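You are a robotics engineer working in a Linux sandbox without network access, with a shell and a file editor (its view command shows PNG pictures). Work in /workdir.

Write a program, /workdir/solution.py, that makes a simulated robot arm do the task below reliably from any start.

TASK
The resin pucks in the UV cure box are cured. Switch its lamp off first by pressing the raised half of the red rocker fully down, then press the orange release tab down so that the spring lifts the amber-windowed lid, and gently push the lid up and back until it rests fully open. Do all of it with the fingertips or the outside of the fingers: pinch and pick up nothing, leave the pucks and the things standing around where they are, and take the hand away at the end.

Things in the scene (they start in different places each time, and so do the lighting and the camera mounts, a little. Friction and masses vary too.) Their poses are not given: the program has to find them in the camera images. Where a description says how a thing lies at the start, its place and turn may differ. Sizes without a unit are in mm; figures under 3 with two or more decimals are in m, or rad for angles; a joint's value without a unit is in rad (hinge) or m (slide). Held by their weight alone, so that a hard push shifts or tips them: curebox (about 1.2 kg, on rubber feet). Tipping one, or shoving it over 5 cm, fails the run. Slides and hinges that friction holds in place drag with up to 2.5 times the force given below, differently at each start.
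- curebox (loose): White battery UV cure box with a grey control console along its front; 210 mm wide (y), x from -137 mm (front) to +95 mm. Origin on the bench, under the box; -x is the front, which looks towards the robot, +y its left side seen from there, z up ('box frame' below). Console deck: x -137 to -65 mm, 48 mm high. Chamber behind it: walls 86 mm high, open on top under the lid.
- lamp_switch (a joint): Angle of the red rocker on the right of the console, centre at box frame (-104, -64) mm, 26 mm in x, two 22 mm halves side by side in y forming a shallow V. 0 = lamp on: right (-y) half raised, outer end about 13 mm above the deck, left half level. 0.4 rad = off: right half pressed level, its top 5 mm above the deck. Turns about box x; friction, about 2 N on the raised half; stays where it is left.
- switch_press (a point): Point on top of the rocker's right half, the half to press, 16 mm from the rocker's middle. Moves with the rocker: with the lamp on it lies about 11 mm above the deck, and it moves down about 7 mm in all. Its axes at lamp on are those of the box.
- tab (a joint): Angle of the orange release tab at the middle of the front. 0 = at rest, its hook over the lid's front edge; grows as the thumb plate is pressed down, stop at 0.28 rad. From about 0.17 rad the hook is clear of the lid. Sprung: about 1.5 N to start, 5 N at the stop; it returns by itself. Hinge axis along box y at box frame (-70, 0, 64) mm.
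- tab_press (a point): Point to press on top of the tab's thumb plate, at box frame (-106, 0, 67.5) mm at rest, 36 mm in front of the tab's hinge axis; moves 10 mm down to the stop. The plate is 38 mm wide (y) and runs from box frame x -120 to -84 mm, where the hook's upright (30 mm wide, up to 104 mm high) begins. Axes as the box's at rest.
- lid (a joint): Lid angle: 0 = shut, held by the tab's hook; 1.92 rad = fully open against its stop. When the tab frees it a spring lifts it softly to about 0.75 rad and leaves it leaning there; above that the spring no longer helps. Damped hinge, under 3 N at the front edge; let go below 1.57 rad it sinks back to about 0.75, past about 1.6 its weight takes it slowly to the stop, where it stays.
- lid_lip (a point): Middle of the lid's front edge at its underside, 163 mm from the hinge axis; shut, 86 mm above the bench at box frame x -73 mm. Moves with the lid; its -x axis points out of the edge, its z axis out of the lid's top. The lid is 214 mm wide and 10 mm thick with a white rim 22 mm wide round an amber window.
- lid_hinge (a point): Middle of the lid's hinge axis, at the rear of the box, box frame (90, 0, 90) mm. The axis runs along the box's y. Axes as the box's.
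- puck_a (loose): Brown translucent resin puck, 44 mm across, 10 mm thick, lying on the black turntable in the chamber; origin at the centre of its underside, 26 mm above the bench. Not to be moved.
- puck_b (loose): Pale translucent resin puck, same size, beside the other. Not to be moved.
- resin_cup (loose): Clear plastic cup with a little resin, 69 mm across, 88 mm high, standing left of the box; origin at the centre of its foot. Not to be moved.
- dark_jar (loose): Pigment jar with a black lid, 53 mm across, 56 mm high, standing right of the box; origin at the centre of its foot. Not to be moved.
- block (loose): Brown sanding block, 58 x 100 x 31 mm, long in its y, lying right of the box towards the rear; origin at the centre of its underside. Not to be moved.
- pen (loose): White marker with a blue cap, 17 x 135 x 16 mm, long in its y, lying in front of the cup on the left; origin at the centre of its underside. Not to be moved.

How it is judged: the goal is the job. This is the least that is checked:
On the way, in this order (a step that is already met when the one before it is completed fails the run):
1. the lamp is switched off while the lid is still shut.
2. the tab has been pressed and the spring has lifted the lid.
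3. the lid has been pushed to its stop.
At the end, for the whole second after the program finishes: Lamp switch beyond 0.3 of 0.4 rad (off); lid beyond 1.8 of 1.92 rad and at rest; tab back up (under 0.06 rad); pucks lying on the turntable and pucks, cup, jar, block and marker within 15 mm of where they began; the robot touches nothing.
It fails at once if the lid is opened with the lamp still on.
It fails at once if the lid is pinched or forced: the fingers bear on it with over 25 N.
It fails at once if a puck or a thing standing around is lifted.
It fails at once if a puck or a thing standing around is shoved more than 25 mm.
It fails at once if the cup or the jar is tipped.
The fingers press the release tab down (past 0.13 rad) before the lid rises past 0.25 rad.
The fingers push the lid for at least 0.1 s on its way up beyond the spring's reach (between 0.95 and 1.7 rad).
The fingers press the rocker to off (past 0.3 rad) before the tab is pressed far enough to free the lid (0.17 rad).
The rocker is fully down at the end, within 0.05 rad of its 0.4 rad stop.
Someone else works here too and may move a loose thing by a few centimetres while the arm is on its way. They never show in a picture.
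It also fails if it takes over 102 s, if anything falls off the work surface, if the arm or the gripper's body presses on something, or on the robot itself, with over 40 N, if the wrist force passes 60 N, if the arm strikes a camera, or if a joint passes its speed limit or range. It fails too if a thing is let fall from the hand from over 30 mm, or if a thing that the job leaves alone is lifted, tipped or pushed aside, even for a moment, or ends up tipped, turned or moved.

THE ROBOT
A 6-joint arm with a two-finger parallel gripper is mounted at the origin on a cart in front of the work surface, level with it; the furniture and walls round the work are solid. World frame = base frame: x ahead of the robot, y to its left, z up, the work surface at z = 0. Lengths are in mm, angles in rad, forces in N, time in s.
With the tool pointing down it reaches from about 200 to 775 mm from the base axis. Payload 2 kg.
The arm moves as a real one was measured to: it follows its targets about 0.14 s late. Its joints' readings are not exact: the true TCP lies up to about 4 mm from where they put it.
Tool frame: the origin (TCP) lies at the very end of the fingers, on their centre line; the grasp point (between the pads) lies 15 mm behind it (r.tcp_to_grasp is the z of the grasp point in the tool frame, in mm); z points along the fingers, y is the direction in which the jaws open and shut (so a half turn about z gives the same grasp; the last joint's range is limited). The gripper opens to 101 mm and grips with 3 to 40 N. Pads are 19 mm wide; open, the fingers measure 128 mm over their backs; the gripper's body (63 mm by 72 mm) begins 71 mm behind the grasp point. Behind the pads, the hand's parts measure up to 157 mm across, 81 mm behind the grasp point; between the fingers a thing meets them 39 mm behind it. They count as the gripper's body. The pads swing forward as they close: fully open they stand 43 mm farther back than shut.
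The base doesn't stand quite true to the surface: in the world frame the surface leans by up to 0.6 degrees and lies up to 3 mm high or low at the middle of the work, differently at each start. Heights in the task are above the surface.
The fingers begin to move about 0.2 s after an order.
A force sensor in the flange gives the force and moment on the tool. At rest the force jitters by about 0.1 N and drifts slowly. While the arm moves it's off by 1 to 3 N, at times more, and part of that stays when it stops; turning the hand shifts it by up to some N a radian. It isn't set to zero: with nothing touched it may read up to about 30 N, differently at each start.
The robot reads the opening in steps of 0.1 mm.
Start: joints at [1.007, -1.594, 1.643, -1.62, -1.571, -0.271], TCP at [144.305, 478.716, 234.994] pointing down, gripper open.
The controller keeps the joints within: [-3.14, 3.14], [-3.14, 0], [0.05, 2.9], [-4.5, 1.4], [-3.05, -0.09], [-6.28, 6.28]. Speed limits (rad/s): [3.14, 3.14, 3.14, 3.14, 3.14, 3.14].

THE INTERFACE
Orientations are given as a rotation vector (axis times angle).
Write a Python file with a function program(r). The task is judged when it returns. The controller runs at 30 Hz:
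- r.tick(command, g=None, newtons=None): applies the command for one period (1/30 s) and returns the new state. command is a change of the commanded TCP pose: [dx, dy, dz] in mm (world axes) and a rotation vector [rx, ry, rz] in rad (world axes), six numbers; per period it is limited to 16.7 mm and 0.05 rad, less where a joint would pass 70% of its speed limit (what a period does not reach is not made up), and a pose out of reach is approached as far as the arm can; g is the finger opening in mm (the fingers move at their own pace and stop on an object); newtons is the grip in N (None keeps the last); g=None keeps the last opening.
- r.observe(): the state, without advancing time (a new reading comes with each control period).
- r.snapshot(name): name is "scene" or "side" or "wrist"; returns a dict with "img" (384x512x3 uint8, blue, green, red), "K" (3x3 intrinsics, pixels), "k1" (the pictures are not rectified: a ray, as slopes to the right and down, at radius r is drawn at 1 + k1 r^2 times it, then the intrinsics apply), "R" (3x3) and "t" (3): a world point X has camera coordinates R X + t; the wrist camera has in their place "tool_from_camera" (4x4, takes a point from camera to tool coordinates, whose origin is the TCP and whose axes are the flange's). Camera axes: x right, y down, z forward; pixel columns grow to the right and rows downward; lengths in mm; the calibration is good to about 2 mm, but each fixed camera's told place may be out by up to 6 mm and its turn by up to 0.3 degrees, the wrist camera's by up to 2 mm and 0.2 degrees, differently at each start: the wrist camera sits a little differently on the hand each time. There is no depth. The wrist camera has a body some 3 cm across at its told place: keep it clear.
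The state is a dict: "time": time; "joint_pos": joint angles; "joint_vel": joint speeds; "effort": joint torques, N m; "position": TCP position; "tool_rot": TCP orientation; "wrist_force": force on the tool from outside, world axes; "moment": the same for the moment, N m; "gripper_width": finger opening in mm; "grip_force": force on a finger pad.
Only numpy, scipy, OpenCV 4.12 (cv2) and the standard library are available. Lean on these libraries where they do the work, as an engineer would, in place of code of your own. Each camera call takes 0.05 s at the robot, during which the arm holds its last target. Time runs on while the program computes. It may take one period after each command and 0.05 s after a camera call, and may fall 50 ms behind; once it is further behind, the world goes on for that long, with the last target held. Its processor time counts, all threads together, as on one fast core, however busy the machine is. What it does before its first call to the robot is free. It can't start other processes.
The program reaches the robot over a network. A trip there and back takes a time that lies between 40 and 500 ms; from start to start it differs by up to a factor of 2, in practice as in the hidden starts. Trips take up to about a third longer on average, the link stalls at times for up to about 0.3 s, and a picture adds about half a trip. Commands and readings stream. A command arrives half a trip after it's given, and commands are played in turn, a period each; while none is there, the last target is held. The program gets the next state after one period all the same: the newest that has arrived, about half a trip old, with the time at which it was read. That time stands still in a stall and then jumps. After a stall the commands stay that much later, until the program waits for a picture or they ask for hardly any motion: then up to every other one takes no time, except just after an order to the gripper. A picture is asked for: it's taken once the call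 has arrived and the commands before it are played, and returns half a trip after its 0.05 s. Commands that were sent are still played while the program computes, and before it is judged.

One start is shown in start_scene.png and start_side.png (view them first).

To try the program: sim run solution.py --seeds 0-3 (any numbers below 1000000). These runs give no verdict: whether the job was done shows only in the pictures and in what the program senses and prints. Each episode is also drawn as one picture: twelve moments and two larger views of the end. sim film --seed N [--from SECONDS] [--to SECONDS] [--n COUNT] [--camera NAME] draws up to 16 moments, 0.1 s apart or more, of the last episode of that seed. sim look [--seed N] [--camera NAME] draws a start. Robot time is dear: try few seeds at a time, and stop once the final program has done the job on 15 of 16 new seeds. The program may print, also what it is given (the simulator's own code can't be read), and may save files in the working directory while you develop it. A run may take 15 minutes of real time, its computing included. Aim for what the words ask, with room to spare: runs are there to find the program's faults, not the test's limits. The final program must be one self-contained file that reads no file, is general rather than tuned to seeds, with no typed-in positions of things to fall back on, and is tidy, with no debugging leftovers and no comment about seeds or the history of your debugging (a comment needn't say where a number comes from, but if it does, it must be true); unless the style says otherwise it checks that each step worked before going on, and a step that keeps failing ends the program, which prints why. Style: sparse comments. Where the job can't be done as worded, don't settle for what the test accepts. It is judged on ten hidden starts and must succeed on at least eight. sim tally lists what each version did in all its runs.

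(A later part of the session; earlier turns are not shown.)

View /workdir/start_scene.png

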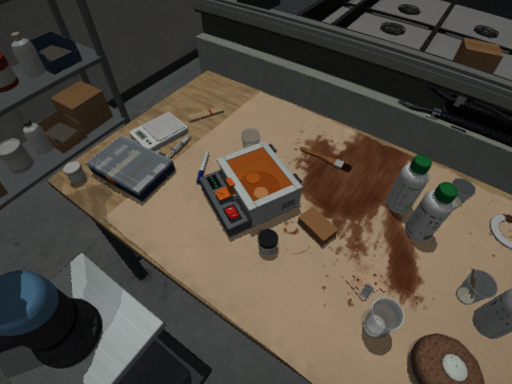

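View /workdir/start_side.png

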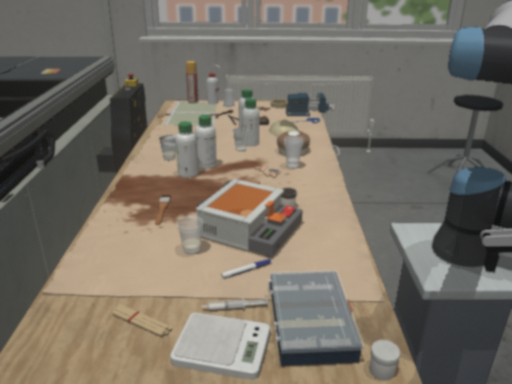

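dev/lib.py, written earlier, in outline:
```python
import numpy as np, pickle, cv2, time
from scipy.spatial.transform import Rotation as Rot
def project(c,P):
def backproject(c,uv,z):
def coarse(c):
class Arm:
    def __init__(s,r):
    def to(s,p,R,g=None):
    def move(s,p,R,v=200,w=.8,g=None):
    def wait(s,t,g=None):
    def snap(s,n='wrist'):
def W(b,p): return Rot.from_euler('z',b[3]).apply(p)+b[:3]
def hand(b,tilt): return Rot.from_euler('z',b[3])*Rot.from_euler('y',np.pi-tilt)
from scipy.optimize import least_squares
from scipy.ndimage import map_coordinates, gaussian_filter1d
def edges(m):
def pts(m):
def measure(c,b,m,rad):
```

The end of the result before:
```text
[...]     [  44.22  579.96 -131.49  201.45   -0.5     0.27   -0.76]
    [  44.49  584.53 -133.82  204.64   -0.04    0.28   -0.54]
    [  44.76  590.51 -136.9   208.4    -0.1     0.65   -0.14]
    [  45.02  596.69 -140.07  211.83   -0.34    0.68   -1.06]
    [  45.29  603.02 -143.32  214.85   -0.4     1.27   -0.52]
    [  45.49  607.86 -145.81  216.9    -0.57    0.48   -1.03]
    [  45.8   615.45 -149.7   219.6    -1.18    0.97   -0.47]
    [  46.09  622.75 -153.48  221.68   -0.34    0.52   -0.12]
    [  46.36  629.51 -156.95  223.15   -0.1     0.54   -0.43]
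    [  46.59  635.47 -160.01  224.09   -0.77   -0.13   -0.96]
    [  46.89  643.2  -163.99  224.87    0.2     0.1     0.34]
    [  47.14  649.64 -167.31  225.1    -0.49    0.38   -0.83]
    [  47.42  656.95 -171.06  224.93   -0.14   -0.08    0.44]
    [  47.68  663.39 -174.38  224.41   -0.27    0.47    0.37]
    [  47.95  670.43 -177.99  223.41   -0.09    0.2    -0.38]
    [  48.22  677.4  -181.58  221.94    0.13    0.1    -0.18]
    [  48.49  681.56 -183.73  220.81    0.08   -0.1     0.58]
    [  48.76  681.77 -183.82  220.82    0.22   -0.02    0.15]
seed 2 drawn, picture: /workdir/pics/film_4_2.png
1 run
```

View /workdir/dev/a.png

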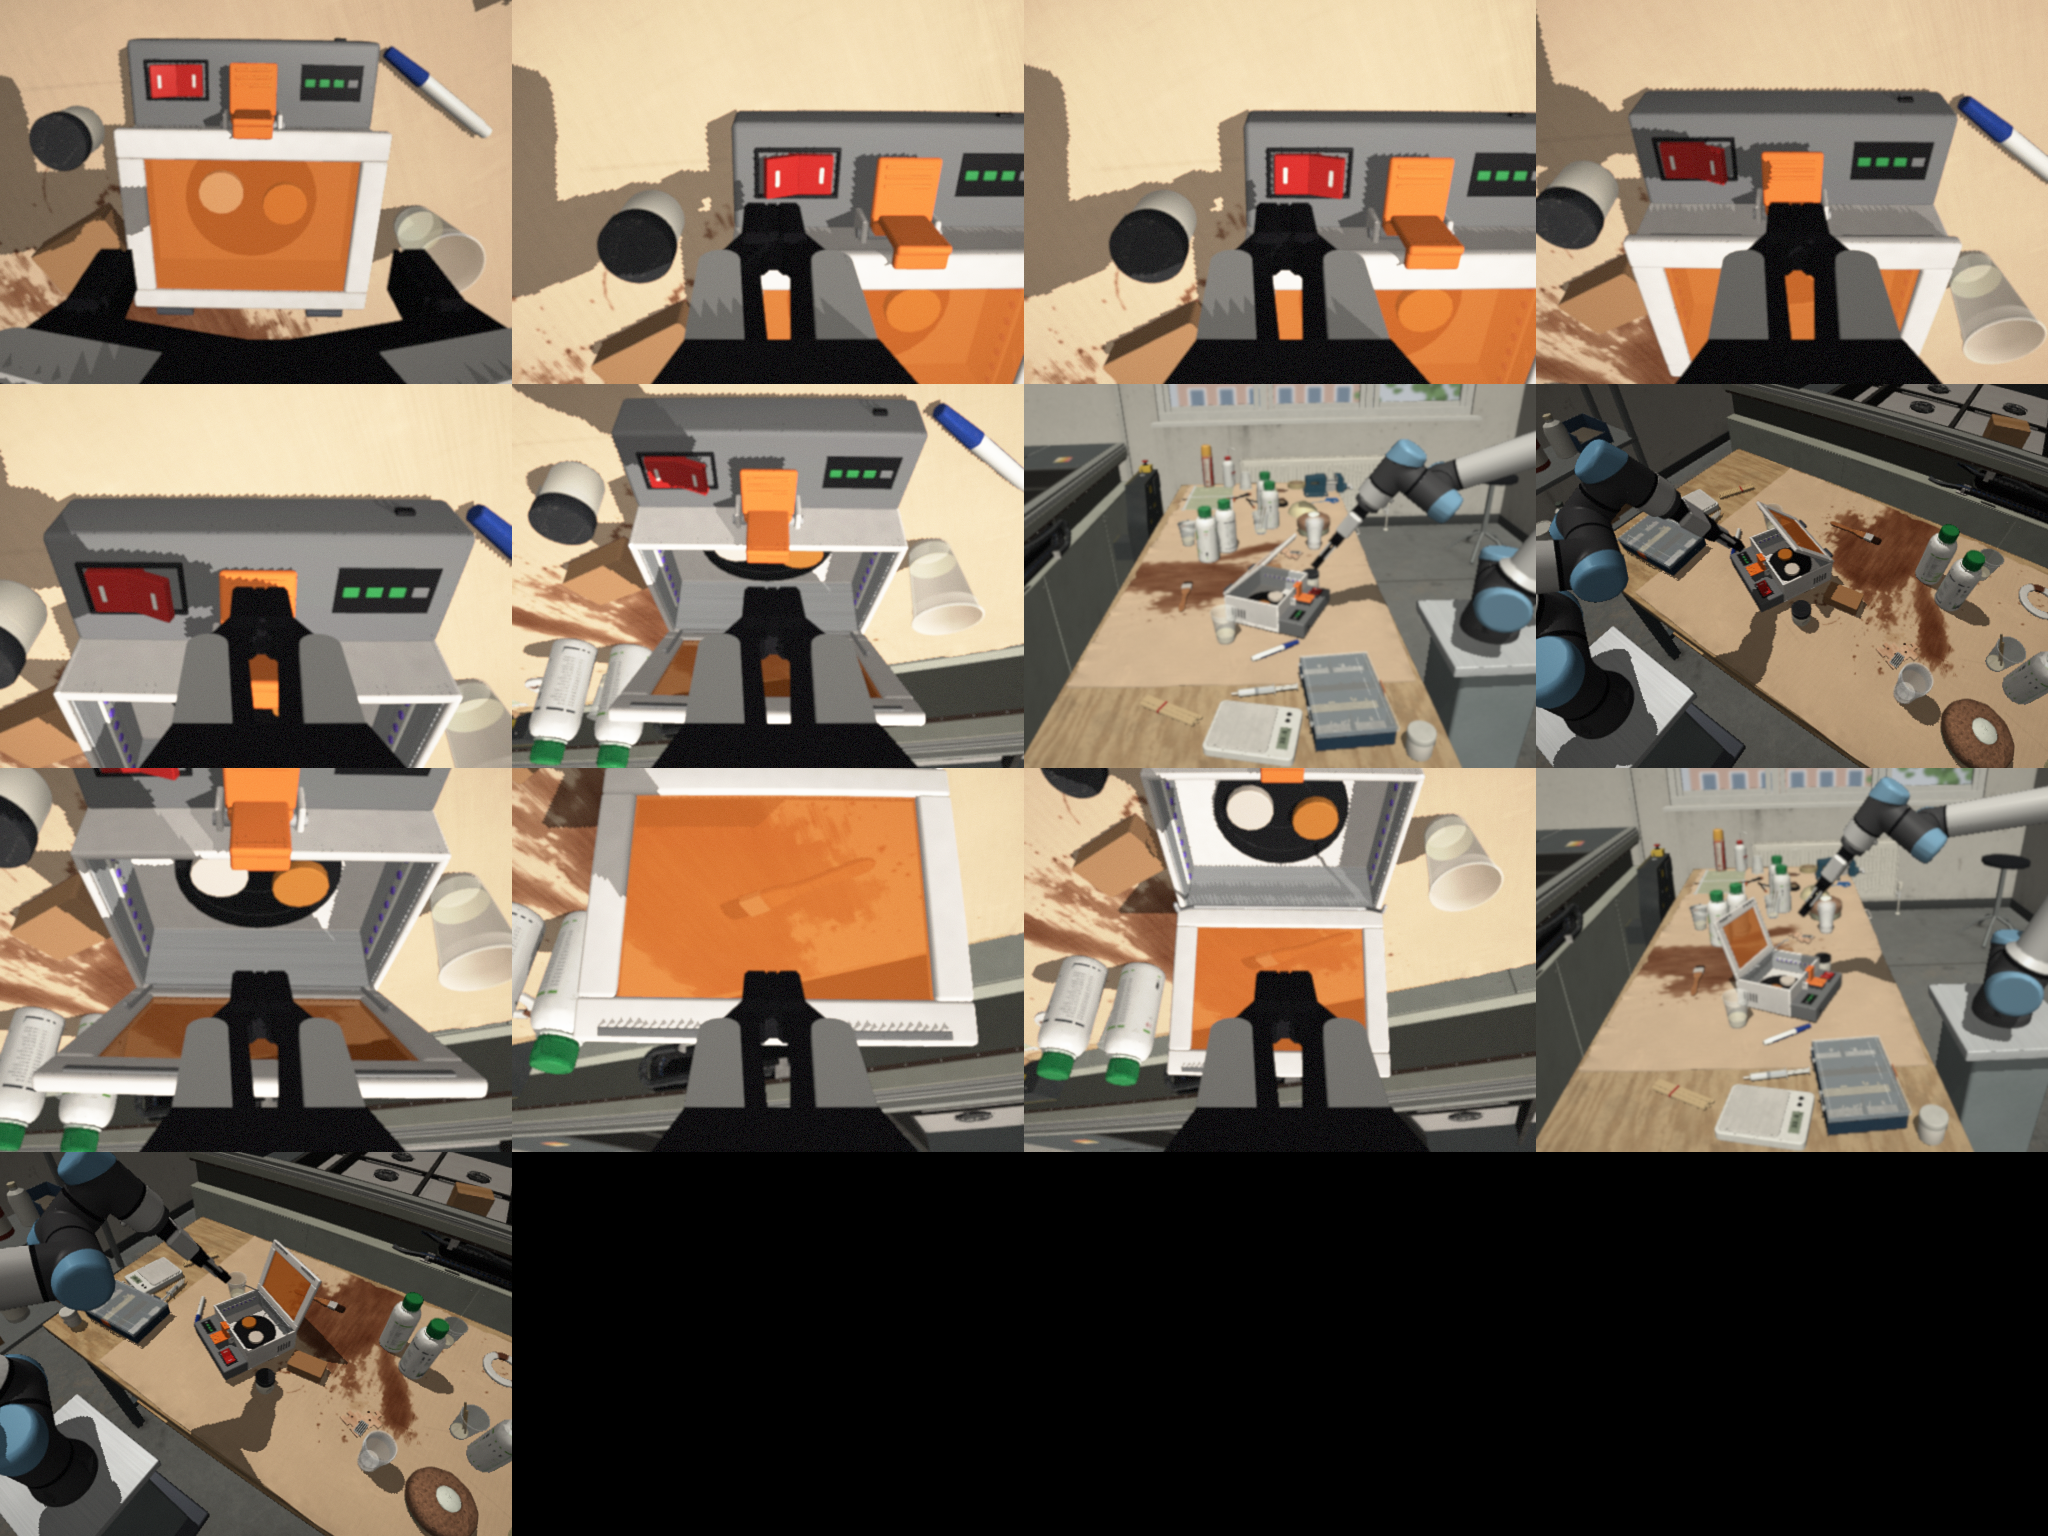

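```bash
cd /workdir; cat > dev/t3.py <<'E'
import sys; sys.path.insert(0,'dev')
import lib
from lib import *
import glob
np.set_printoptions(precision=2,suppress=True)
def edges(m):
    x1,w,zw,tz,tw,zf=m; x0=-51; tx=-120
    return [((x0,-77,zf),(x0,-25,zf),(-1,0,0)),((x0,25,zf),(x0,77,zf),(-1,0,0)),((x1,-77,zw),(x1,77,zw),(1,0,0)),((-43,w,zw),(62,w,zw),(0,1,0)),((-43,-w,zw),(62,-w,zw),(0,-1,0)),
     ((tx,-15,tz),(tx,15,tz),(-1,0,0)),((-117,tw,67.5),(-100,tw,67.5),(0,1,0)),((-117,-tw,67.5),(-100,-tw,67.5),(0,-1,0))]
lib.edges=edges
m0=np.array([73,85,92,64,19,96.])
for f in sorted(glob.glob('dev/[qr]_*.pkl')):
    b,D,L=pickle.load(open(f,'rb')); V=[D[i] for i in ((1,2,3,4,5,8) if 'q_' in f else (1,2,4))]
    for free in ([0,2,3,4],[0,1,2,3,4,5]):
      m=m0.copy()
      for rad in (14,8,5):
        obs=[measure(c,b,m,rad) for c in V]
        def res(x,each=False):
            mm=m.copy(); mm[free]=x[4:]
            P,N=pts(mm); R=[np.where(ok,((project(c,W(x[:4],P))-q)*n).sum(1),np.nan) for c,(q,n,ok) in zip(V,obs)]
            return R if each else np.nan_to_num(np.concatenate(R))
        x=least_squares(res,np.r_[b,m[free]],loss='soft_l1',f_scale=.5).x; b=x[:4]; m[free]=x[4:]
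      print(b,m,np.median(np.abs(res(x))))
c=D[1]; cv2.imwrite('dev/a.png',np.hstack([cv2.resize(c['img'][20:320,100:400],None,fx=3,fy=3,interpolation=cv2.INTER_CUBIC),cv2.resize(D[11]['img'][20:320,130:430],None,fx=3,fy=3,interpolation=cv2.INTER_CUBIC)]))
E
python dev/t3.py
```

View /workdir/dev/a.png

```text
[ 524.96 -180.29   -0.05   -0.51] [72.74 85.   94.35 61.35 19.09 96.  ] 0.2628560644609307
[ 524.67 -179.98   -1.95   -0.51] [73.48 85.24 95.72 64.17 19.25 98.77] 0.24813375537288818
[ 575.45 -122.3    -2.66   -0.04] [72.81 85.   93.63 61.76 18.93 96.  ] 0.25492101601448114
[ 575.1  -122.16   -5.06   -0.04] [73.47 85.14 95.62 64.93 19.16 99.11] 0.24064385376992836
[ 577.22 -130.54   -3.43   -0.47] [72.35 85.   94.57 62.07 19.04 96.  ] 0.259510414047292
[ 576.59 -130.14   -4.78   -0.47] [72.68 84.72 96.42 64.91 19.19 99.13] 0.23739439796029027
```

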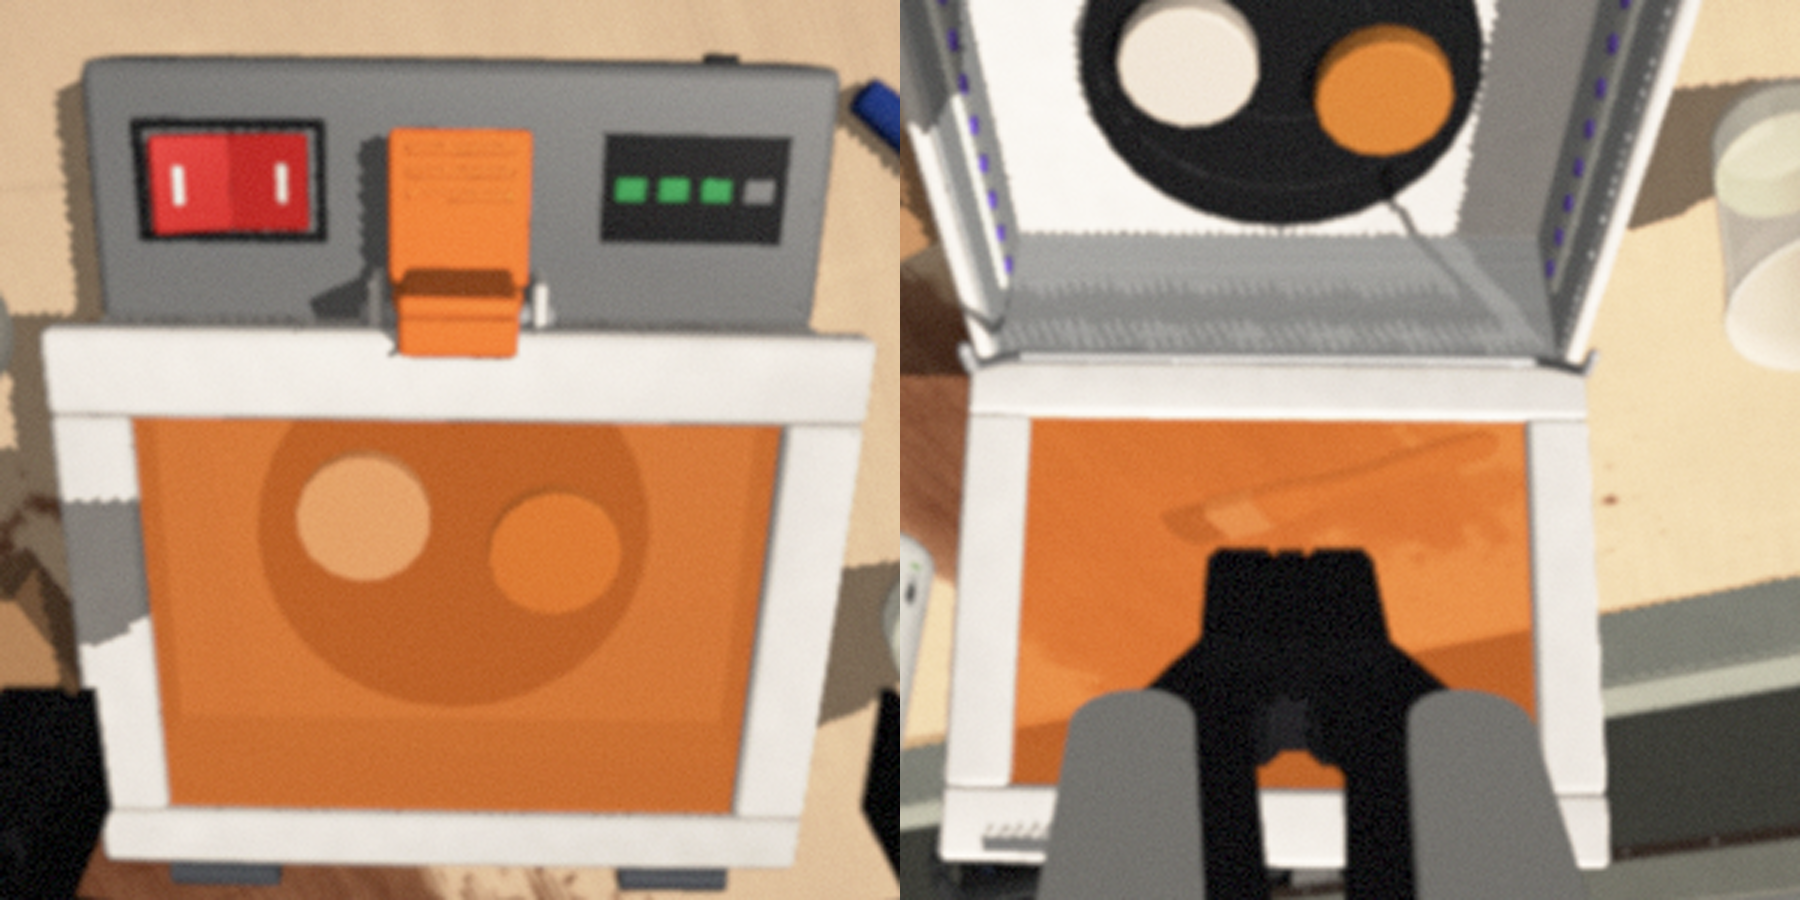

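```bash
cd /workdir; cat > solution.py <<'E'
"""Switch the cure box's lamp off, release its lid and push the lid open, all with shut fingertips.

A box pose is (x, y, z, yaw). It is found by fitting the outlines of the amber window, the orange
tab and the red rocker to the pictures, and is checked again before every approach.
"""
import cv2
import numpy as np
from scipy.ndimage import gaussian_filter1d, map_coordinates
from scipy.optimize import least_squares
from scipy.spatial.transform import Rotation

RATE = 30
ATTEMPTS = 3

# Box frame, mm and rad.
ROCKER = np.array([-104.0, -64.0, 53.0])
ROCKER_STOP = 0.4
TAB = np.array([-106.0, 0.0, 67.5])
HINGE = np.array([90.0, 0.0, 90.0])
WINDOW_FRONT, WINDOW_REAR, WINDOW_SIDE = -51.0, 72.7, 85.0
LID_UNDERSIDE = 86.0
LID_TOUCH = np.array([-55.0, 0.0, LID_UNDERSIDE])
LID_LIFTED, LID_PUSHED, LID_OPEN = 0.5, 1.86, 1.83

# Hand poses in the box frame: TCP, and how far the fingers point towards the box's rear.
TAB_TILT, LID_TILT = 0.25, 0.6
SURVEY = ((-55, 0, 215), 0.0)
OVER_ROCKER = ((-104, -79, 115), 0.0)
OVER_TAB = ((-122, 0, 128), TAB_TILT)
BEFORE_LID = ((-130, 0, 170), LID_TILT)
AWAY = ((-75, 0, 260), LID_TILT)

PAD_HALF_WIDTH = 9.5
PRESS_LEAD = 1.0
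PRESS_FORCE = 10.0
GUARD_FORCE = 8.0
LID_SPEED = 0.25


class Failure(Exception):
    pass


# ---- Geometry ----

def to_world(box, points):
    c, s = np.cos(box[3]), np.sin(box[3])
    return np.asarray(points, float) @ np.array([[c, s, 0], [-s, c, 0], [0, 0, 1]]) + box[:3]


def hand_pose(box, point, tilt):
    """The wrist camera is kept on the robot's side of the hand, away from the lid."""
    return to_world(box, point), Rotation.from_euler("ZY", [box[3], np.pi - tilt])


def on_lid(points, angle):
    return (points - HINGE) @ Rotation.from_euler("y", angle).as_matrix().T + HINGE


def edge(start, end, outward, count=10):
    """Samples of a coloured part's edge: the point, a step along the edge, a step off the part."""
    points = np.linspace(start, end, count)
    along = np.subtract(end, start)
    return np.stack([points, points + along / np.linalg.norm(along), points + outward], axis=1)


def window_edges(rim_z=96.0, glass_z=94.0):
    front, rear, side = WINDOW_FRONT, WINDOW_REAR, WINDOW_SIDE
    edges = []
    for s in (-1, 1):
        edges += [edge((front, s * 25, rim_z), (front, s * (side - 6), rim_z), (-1, 0, 0)),
                  edge((rear, s * 5, glass_z), (rear, s * (side - 6), glass_z), (1, 0, 0)),
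                  edge((front + 6, s * side, glass_z), (rear - 6, s * side, glass_z), (0, s, 0), 16)]
    return np.concatenate(edges)


def raised_window_edges(angle):
    return on_lid(window_edges(LID_UNDERSIDE, LID_UNDERSIDE + 2), angle)


def tab_edges():
    sides = [edge((-117, s * 19, TAB[2]), (-98, s * 19, TAB[2]), (0, s, 0)) for s in (-1, 1)]
    return np.concatenate(sides + [edge((-120, -15, 62), (-120, 15, 62), (-1, 0, 0))])


def rocker_edges(angle):
    """Front and rear edges of both halves."""
    edges = []
    for s, rise in ((-1, ROCKER_STOP - angle), (1, angle)):
        along = np.array([0, s * np.cos(rise), np.sin(rise)])
        rear = ROCKER + (13, 0, 0)
        edges.append(edge(rear + 3 * along, rear + 19 * along, (1, 0, 0)))
    return np.concatenate(edges)


# ---- Vision ----

class View:
    def __init__(self, shot, state=None):
        self.K, self.k1 = shot["K"], shot["k1"]
        self.image = shot["img"]
        blue, _, red = cv2.split(self.image.astype(np.float32))
        self.warmth = red - blue
        self.purity = self.warmth / (red + blue + 20)
        self.hidden = np.zeros(red.shape, bool)
        if state is None:
            self.R, self.t = shot["R"], shot["t"]
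        else:
            mount = shot["tool_from_camera"]
            tool = Rotation.from_rotvec(state["tool_rot"]).as_matrix()
            self.R = (tool @ mount[:3, :3]).T
            self.t = -self.R @ (tool @ mount[:3, 3] + state["position"])
            self.hidden = self.hand_silhouette(state["gripper_width"] > 50)

    def hand_silhouette(self, is_open):
        row, column = np.indices(self.warmth.shape)
        aside = np.abs(column - 260)
        if is_open:
            return (row > 312) | (row > 240) & (aside > 115)
        return (row > 328) | (row > 196) & (aside < 38) | (row > 225) & (aside < 64 + 0.38 * (row - 240))

    def project(self, points):
        local = points @ self.R.T + self.t
        ray = local[..., :2] / local[..., 2:]
        ray = ray * (1 + self.k1 * np.minimum((ray ** 2).sum(-1, keepdims=True), 2))
        return ray * np.diag(self.K)[:2] + self.K[:2, 2]

    def on_plane(self, pixel, z):
        ray = cv2.undistortPoints(np.reshape(pixel, (1, 1, 2)), self.K, np.array([self.k1, 0, 0, 0]))
        direction, origin = np.append(ray, 1) @ self.R, -self.R.T @ self.t
        return origin + direction * (z - origin[2]) / direction[2]

    def sample(self, channel, pixels):
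        """NaN outside the picture and behind the hand."""
        where = [pixels[..., 1], pixels[..., 0]]
        hidden = map_coordinates(self.hidden, where, order=0, cval=1)
        return np.where(hidden, np.nan, map_coordinates(channel, where, order=1))

    def contrast(self, edges, reach=5):
        """How much more colour lies inside the edges than outside; unseen ones count as none."""
        points, step = edges[..., 0, :], reach * (edges[..., 2, :] - edges[..., 0, :])
        inside = self.sample(self.purity, self.project(points - step))
        outside = self.sample(self.purity, self.project(points + step))
        return np.clip(np.nan_to_num(inside - outside), -0.4, 0.4).mean(-1)

    def find_edges(self, edges, radius):
        """Search across each edge. Returns the pixels found, the normals, and found/visible flags."""
        pixel, along, outward = np.moveaxis(self.project(edges), 1, 0)
        normal = (along - pixel) @ np.array([[0, 1], [-1, 0]])
        normal *= np.sign(((outward - pixel) * normal).sum(1, keepdims=True))
        normal /= np.linalg.norm(normal, axis=1, keepdims=True)
        line = pixel[:, None] + normal[:, None] * np.arange(-radius, radius + 0.1, 0.25)[:, None]
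        drop = -gaussian_filter1d(self.sample(self.warmth, line), 3, order=1)
        # Shadows change the warmth but hardly the purity.
        step = 2.5 * normal[:, None]
        real = self.sample(self.purity, line - step) - self.sample(self.purity, line + step) > 0.18
        drop = np.where(real, np.nan_to_num(drop), 0)
        best = line[np.arange(len(line)), drop.argmax(1)]
        visible = np.isfinite(self.sample(self.purity, pixel[:, None] + normal[:, None] * [[-5], [5]]).sum(1))
        return best, normal, drop.max(1) > 1.5, visible

    def fit(self, model, guess, radii=(12, 7, 4)):
        """Fit model(values) -> world edges. Returns the values and the share of visible edges matched."""
        values = np.array(guess, float)
        for radius in radii:
            pixels, normals, found, visible = self.find_edges(model(values), radius)
            if found.sum() < 10:
                return values, 0.0

            def gaps(v):
                return ((self.project(model(v)[:, 0]) - pixels) * normals).sum(1)[found]

            result = least_squares(gaps, values, loss="soft_l1", f_scale=0.5, x_scale="jac", max_nfev=25)
            values = result.x
        return values, (np.abs(result.fun) < 2).sum() / (visible | found).sum()

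    def red_spots(self):
        hue, saturation, value = cv2.split(cv2.cvtColor(self.image, cv2.COLOR_BGR2HSV))
        red = ((hue < 5) | (hue > 170)) & (saturation > 120) & (value > 45)
        _, _, stats, centres = cv2.connectedComponentsWithStats(red.astype(np.uint8))
        area = stats[1:, cv2.CC_STAT_AREA]
        return [centres[1 + i] for i in np.argsort(-area)[:8] if area[i] >= 25]


def search_box(view, edges, z):
    """Try every red spot as the rocker, with every turn that leaves the console facing the robot."""
    best, best_score = None, 0.1
    for spot in view.red_spots():
        rocker = view.on_plane(spot, z + ROCKER[2] + 2)
        for yaw in np.arange(-1.3, 1.3, 0.025):
            box = np.array([*(rocker - to_world((0, 0, 0, yaw), ROCKER))[:2], z, yaw])
            score = view.contrast(to_world(box, edges))
            if score > best_score:
                best, best_score = box, score
    return best


def fit_box(view, edges, box, free_height=False):
    """The refined pose, or None if the picture does not bear it out."""
    free = [0, 1, 2, 3] if free_height else [0, 1, 3]

    def pose(values):
        result = box.copy()
        result[free] = values
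        return result

    values, matched = view.fit(lambda v: to_world(pose(v), edges), box[free])
    return pose(values) if matched > 0.75 else None


def rocker_angle(view, box):
    def model(v):
        return to_world(box, rocker_edges(v[0]) + (v[1], 0, 0))

    (angle, _), matched = view.fit(model, (ROCKER_STOP / 2, 0), radii=(9, 4))
    return angle if matched > 0.6 else np.nan


def lid_angle(view, box):
    angles = np.arange(0, 2.05, 0.025)
    scores = view.contrast(to_world(box, [raised_window_edges(a) for a in angles]))
    (angle,), matched = view.fit(lambda v: to_world(box, raised_window_edges(v[0])),
                                 [angles[scores.argmax()]], radii=(7, 4))
    return angle if matched > 0.5 and scores.max() > 0.05 else np.nan


# ---- Motion ----

class Arm:
    def __init__(self, robot):
        self.robot = robot
        self.opening = None
        self.state = robot.observe()
        self.adopt_pose()

    def adopt_pose(self):
        self.position = np.array(self.state["position"])
        self.rotation = Rotation.from_rotvec(self.state["tool_rot"])

    def step(self, position, rotation):
        command = np.r_[position - self.position, (rotation * self.rotation.inv()).as_rotvec()]
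        self.state = self.robot.tick(command, g=self.opening)
        self.position, self.rotation = position, rotation

    def hold(self, seconds):
        """Returns the mean force read meanwhile."""
        forces = []
        for _ in range(round(seconds * RATE)):
            self.step(self.position, self.rotation)
            forces.append(self.state["wrist_force"])
        return np.mean(forces, axis=0)

    def move(self, position, rotation, speed=140.0, turn_speed=0.6):
        start, start_rotation = self.position, self.rotation
        turn = (rotation * start_rotation.inv()).as_rotvec()
        seconds = max(np.linalg.norm(position - start) / speed, np.linalg.norm(turn) / turn_speed, 0.3)
        for u in 0.5 - 0.5 * np.cos(np.linspace(0, np.pi, round(seconds * RATE) + 1)[1:]):
            self.step(start + u * (position - start), Rotation.from_rotvec(u * turn) * start_rotation)

    def look(self):
        """A wrist picture taken at rest. It also lets the delayed readings catch up."""
        for _ in range(ATTEMPTS):
            self.hold(0.35)
            shot = self.robot.snapshot("wrist")
            self.state = self.robot.observe()
            if np.abs(self.state["joint_vel"]).max() < 0.01:
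                break
        self.adopt_pose()
        return View(shot, self.state)

    def press(self, direction, depth, force):
        """Creep along direction (mm per mm of descent) until a stop is felt; True if one was.

        The target never leads the reported position by more than PRESS_LEAD, which bounds
        the force whatever the link's delay.
        """
        zero = self.hold(0.2)
        start, travel = self.position, 0.0
        for _ in range(25 * RATE):
            reached = start[2] - self.state["position"][2]
            if self.state["wrist_force"][2] - zero[2] > force:
                self.step(start + (reached + 0.4) * direction, self.rotation)
                return True
            if reached > depth - 0.1:
                break
            travel = np.clip(reached + PRESS_LEAD, travel, min(travel + 0.15, depth))
            self.step(start + travel * direction, self.rotation)
        return False


# ---- The job ----

class Job:
    def __init__(self, robot):
        self.robot = robot
        self.arm = Arm(robot)
        self.box = None
        self.rocker = 0.0
        self.lid_shut = True
        self.touch_offset = np.zeros(3)

    def landmarks(self):
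        edges = [tab_edges(), rocker_edges(self.rocker)]
        return np.concatenate(edges + [window_edges()] * self.lid_shut)

    def go(self, point, tilt, **speeds):
        self.arm.move(*hand_pose(self.box, point, tilt), **speeds)

    def locate(self):
        """Find the box with a fixed camera, then measure it from above between the open fingers."""
        edges = np.concatenate([tab_edges(), window_edges()])
        for camera in ("scene", "side", "scene"):
            self.box = search_box(View(self.robot.snapshot(camera)), edges, 0.0)
            if self.box is not None:
                break
        else:
            raise Failure("the fixed cameras do not show the cure box")
        for _ in range(ATTEMPTS):
            self.go(*SURVEY, speed=220.0)
            view = self.arm.look()
            guess = search_box(view, edges, 0.0)
            if guess is None:
                self.box = to_world(self.box, (-30, 0, 30)).tolist() + [self.box[3]]
                continue
            box = fit_box(view, edges, guess, free_height=True)
            if box is not None and abs(box[2]) < 12:
                self.box = box
                return
            self.box = guess
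        raise Failure("the wrist camera cannot measure the cure box")

    def track(self, view):
        """Update the box pose from a picture; False if the box is not where it was."""
        box = fit_box(view, self.landmarks(), self.box)
        if box is None:
            return False
        shift = np.linalg.norm(to_world(box, (ROCKER, TAB)) - to_world(self.box, (ROCKER, TAB)), axis=1)
        if shift.max() > 5 or abs(box[3] - self.box[3]) > 0.05:
            return False
        self.box = box
        return True

    def find_again(self):
        print("the box is not where it was: looking for it")
        point, tilt = BEFORE_LID
        for back in (0, 40, 80):
            self.go(np.add(point, (-20 - back, 0, back)), tilt / 2)
            view = self.arm.look()
            guess = search_box(view, self.landmarks(), self.box[2])
            box = None if guess is None else fit_box(view, self.landmarks(), guess)
            if box is not None:
                self.box = box
                return
        raise Failure("lost sight of the cure box")

    def station(self, point, tilt):
        """Go to a pose clear of the box and return a picture that confirms the box's place."""
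        for _ in range(ATTEMPTS):
            self.go(point, tilt)
            view = self.arm.look()
            if self.track(view):
                return view
            self.find_again()
        raise Failure("cannot confirm where the cure box is")

    def descend(self, point, tilt):
        """Go down to just above a control; True if it is still under the fingertips."""
        self.go(point, tilt, speed=60.0)
        before = self.box
        in_place = self.track(self.arm.look())
        self.box = before
        return in_place

    def switch_lamp_off(self):
        self.station(*OVER_ROCKER)
        for attempt in range(ATTEMPTS):
            stopped = False
            if self.descend(ROCKER + (0, -15, 13), 0.0):
                # The raised end swings outwards as it goes down.
                direction = to_world((0, 0, 0, self.box[3]), (0, -0.25, -1))
                stopped = self.arm.press(direction, 18, PRESS_FORCE + 4 * attempt)
            offset = self.arm.state["position"][2] - to_world(self.box, ROCKER)[2]
            self.arm.move(self.arm.position + (0, 0, 10), self.arm.rotation, speed=40.0)
            if stopped and offset < 5:
                self.rocker = ROCKER_STOP
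            angle = rocker_angle(self.station(*OVER_ROCKER), self.box)
            print(f"rocker at {angle:.2f} rad, stop felt: {stopped}")
            if stopped and angle > ROCKER_STOP - 0.06:
                self.touch_offset[2] = offset
                return
            if np.isfinite(angle):
                self.rocker = np.clip(angle, 0, ROCKER_STOP)
        raise Failure("the rocker does not go fully down")

    def release_lid(self):
        """Returns the angle to which the spring has lifted the lid."""
        above_plate = TAB + self.touch_offset + (0, 0, PAD_HALF_WIDTH * np.sin(TAB_TILT) + 4)
        for attempt in range(ATTEMPTS):
            self.station(*OVER_TAB)
            if not self.descend(above_plate, TAB_TILT):
                continue
            self.arm.press(np.array([0.0, 0.0, -1.0]), 19, PRESS_FORCE - 2 + 3 * attempt)
            self.arm.hold(1.0)
            self.lid_shut = False
            self.go(above_plate, TAB_TILT, speed=25.0)
            self.go(*OVER_TAB)
            angle = lid_angle(self.station(*BEFORE_LID), self.box)
            if not angle > LID_LIFTED:
                self.arm.hold(1.5)
                angle = lid_angle(self.station(*BEFORE_LID), self.box)
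            print(f"lid at {angle:.2f} rad after pressing the tab")
            if angle > LID_LIFTED:
                return angle
        raise Failure("the lid does not rise when the tab is pressed")

    def under_lid(self, angle):
        """The TCP that puts the fingertips' upper edge on the lid's underside."""
        upper_edge = PAD_HALF_WIDTH * np.array([np.cos(LID_TILT), 0, np.sin(LID_TILT)])
        return on_lid(LID_TOUCH, angle) - upper_edge + self.touch_offset

    def sweep_lid(self, start):
        """Carry the lid along its arc, giving way if it resists. Returns the angle reached."""
        self.go(self.under_lid(start), LID_TILT, speed=90.0)
        zero = self.arm.hold(0.5)
        for angle in np.arange(start, LID_PUSHED, LID_SPEED / RATE):
            self.arm.step(*hand_pose(self.box, self.under_lid(angle), LID_TILT))
            if np.linalg.norm(self.arm.state["wrist_force"] - zero) > GUARD_FORCE:
                print(f"the lid resists at {angle:.2f} rad")
                for back in np.arange(angle, start, -LID_SPEED / RATE * 1.5):
                    self.arm.step(*hand_pose(self.box, self.under_lid(back), LID_TILT))
                return start
        self.arm.hold(0.7)
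        return LID_PUSHED

    def open_lid(self, angle):
        for _ in range(ATTEMPTS):
            if self.sweep_lid(min(angle, 0.75) - 0.18) == LID_PUSHED:
                self.go(*AWAY)
                angle = lid_angle(self.arm.look(), self.box)
                print(f"lid at {angle:.2f} rad after the push")
                if angle > LID_OPEN:
                    return
                self.go(np.add(AWAY[0], (-55, 0, 0)), LID_TILT)
            angle = lid_angle(self.station(*BEFORE_LID), self.box)
            if angle > LID_OPEN:
                self.go(*AWAY)
                return
            if not angle > LID_LIFTED:
                raise Failure("the lid is not where it can be pushed")
        raise Failure("the lid does not stay open")

    def run(self):
        self.locate()
        self.arm.opening = 0.0
        self.switch_lamp_off()
        self.open_lid(self.release_lid())
        self.arm.hold(0.5)


def program(r):
    try:
        Job(r).run()
        print("done: lamp off, lid fully open, hand away")
    except Failure as reason:
        print("stopped:", reason)
E
cat > dev/t4.py <<'E'
import sys,glob,pickle,time; sys.path.insert(0,'.')
from solution import *
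import solution
np.set_printoptions(precision=3,suppress=True)
of=View.fit
def fit(s,*a,**k):
    r=of(s,*a,**k); print('   m=%.2f'%r[1],end=''); return r
View.fit=fit
E=np.concatenate([tab_edges(),window_edges()])
def V(c): return View(c,c['s'] if 'tool_from_camera' in c else None)
for f in sorted(glob.glob('dev/[qr]_*.pkl')):
    b,D,L=pickle.load(open(f,'rb')); print(f,b)
    for i,c in enumerate(D):
        v=V(c); t=time.time()
        off='r_' in f and i>=3; shut=not('r_' in f and i>=5)
        e=np.concatenate([tab_edges(),rocker_edges(.4*off)]+[window_edges()]*shut)
        g=search_box(v,e,0 if i<2 else b[2]); print(i,'w' if 'tool_from_camera' in c else 'f',g,end='')
        if 'tool_from_camera' in c:
            x=fit_box(v,e,b if g is None else g,i==1); print(x,end='')
            if i==1 and x is not None:b=x
            print(' rock %.2f'%rocker_angle(v,b),end=''); print(' lid %.2f'%lid_angle(v,b),end='')
        print('  t=%.2f'%(time.time()-t))
E
python dev/t4.py
```

```text
dev/q_437100.pkl [ 527.657 -178.457    0.      -0.497]
0 f [ 523.602 -174.989    0.      -0.5  ]  t=0.02
1 w [ 524.734 -181.04     0.      -0.525]   m=1.00[ 524.567 -179.804    1.333   -0.512]   m=1.00 rock -0.69   m=0.72 lid 0.08  t=0.08
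2 w [ 522.982 -180.794    1.333   -0.525]   m=1.00[ 523.37  -179.631    1.333   -0.51 ]   m=1.00 rock 0.00   m=0.95 lid 0.06  t=0.09
3 w [ 522.95  -178.441    1.333   -0.5  ]   m=1.00[ 523.359 -181.56     1.333   -0.518]   m=1.00 rock 0.05   m=0.71 lid 0.07  t=0.10
4 w [ 522.363 -178.202    1.333   -0.5  ]   m=1.00[ 522.981 -182.07     1.333   -0.523]   m=0.00 rock nan   m=0.00 lid nan  t=0.06
5 w [ 520.277 -179.109    1.333   -0.525]   m=0.99[ 522.529 -180.343    1.333   -0.517]   m=1.00 rock 0.05   m=0.83 lid 0.06  t=0.09
6 f [ 521.979 -165.769    1.333   -0.525]  t=0.02
7 f [ 523.203 -176.404    1.333   -0.5  ]  t=0.04
8 w [ 524.064 -178.073    1.333   -0.5  ]   m=0.96[ 522.995 -178.545    1.333   -0.509]   m=1.00 rock 0.04   m=0.76 lid 0.07  t=0.10
9 f [ 520.868 -165.619    1.333   -0.525]  t=0.02
dev/q_442172.pkl [ 577.378 -119.905    0.      -0.021]
0 f [ 573.702 -117.738    0.      -0.025]  t=0.02
1 w [ 575.539 -121.904    0.      -0.05 ]   m=0.96[ 574.95  -122.097   -2.415   -0.046]   m=1.00 rock 0.10   m=0.72 lid 0.08  t=0.08
2 w [ 573.438 -122.825   -2.415   -0.05 ]   m=0.97[ 573.832 -122.457   -2.415   -0.045]   m=0.95 rock -0.05   m=0.92 lid 0.07  t=0.08
3 w [ 574.031 -123.098   -2.415   -0.05 ]   m=1.00[ 575.016 -124.042   -2.415   -0.052]   m=1.00 rock 0.02   m=0.73 lid 0.07  t=0.09
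4 w [ 574.86  -125.959   -2.415   -0.075]   m=1.00[ 574.979 -124.991   -2.415   -0.061]   m=0.00 rock nan   m=0.00 lid nan  t=0.06
5 w [ 572.837 -125.645   -2.415   -0.075]   m=1.00[ 574.207 -123.162   -2.415   -0.048]   m=1.00 rock 0.03   m=0.77 lid 0.07  t=0.09
6 f [ 572.49  -130.721   -2.415   -0.05 ]  t=0.01
7 f [ 576.143 -119.309   -2.415   -0.05 ]  t=0.01
8 w [ 577.161 -122.906   -2.415   -0.05 ]   m=0.91[ 573.821 -121.349   -2.415   -0.042]   m=1.00 rock 0.00   m=0.70 lid 0.07  t=0.12
9 f [ 572.098 -130.055   -2.415   -0.05 ]  t=0.04
dev/r_448904.pkl [ 577.401 -130.209   -4.548   -0.475]
0 f [ 571.059 -121.       0.      -0.45 ]  t=0.03
1 w [ 575.792 -128.234    0.      -0.475]   m=1.00[ 576.103 -129.763   -1.837   -0.477]   m=1.00 rock -0.07   m=0.65 lid 0.08  t=0.12
2 w [ 574.862 -132.848   -1.837   -0.5  ]   m=1.00[ 574.936 -133.256   -1.837   -0.495]   m=1.00 rock 0.16   m=0.00 lid nan  t=0.10
3 w [ 574.675 -133.414   -1.837   -0.5  ]   m=0.98[ 574.877 -133.226   -1.837   -0.496]   m=1.00 rock 0.43   m=0.00 lid nan  t=0.10
4 w [ 572.279 -131.272   -1.837   -0.5  ]   m=0.86[ 574.736 -130.089   -1.837   -0.478]   m=1.00 rock 0.40   m=0.83 lid 0.06  t=0.12
5 w [ 569.884 -118.629   -1.837   -0.4  ]   m=0.73None   m=1.00 rock 0.40   m=0.00 lid nan  t=0.10
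6 w [ 571.753 -133.408   -1.837   -0.525]   m=1.00[ 574.694 -134.191   -1.837   -0.517]   m=1.00 rock 0.40   m=0.67 lid 0.75  t=0.11
7 f [ 582.653 -107.769   -1.837   -0.475]  t=0.02
8 f [ 572.264 -127.988   -1.837   -0.5  ]  t=0.02
9 w [ 581.629 -175.643   -1.837   -0.85 ]   m=0.67None   m=1.00 rock 0.38   m=0.87 lid 0.75  t=0.12
10 w None   m=0.00None   m=0.00 rock nan   m=0.61 lid 1.84  t=0.06
11 w None   m=0.00None   m=0.00 rock nan   m=0.57 lid 1.87  t=0.05
12 f [ 583.048 -108.237   -1.837   -0.475]  t=0.03
13 f [ 571.868 -131.368   -1.837   -0.525]  t=0.03
```

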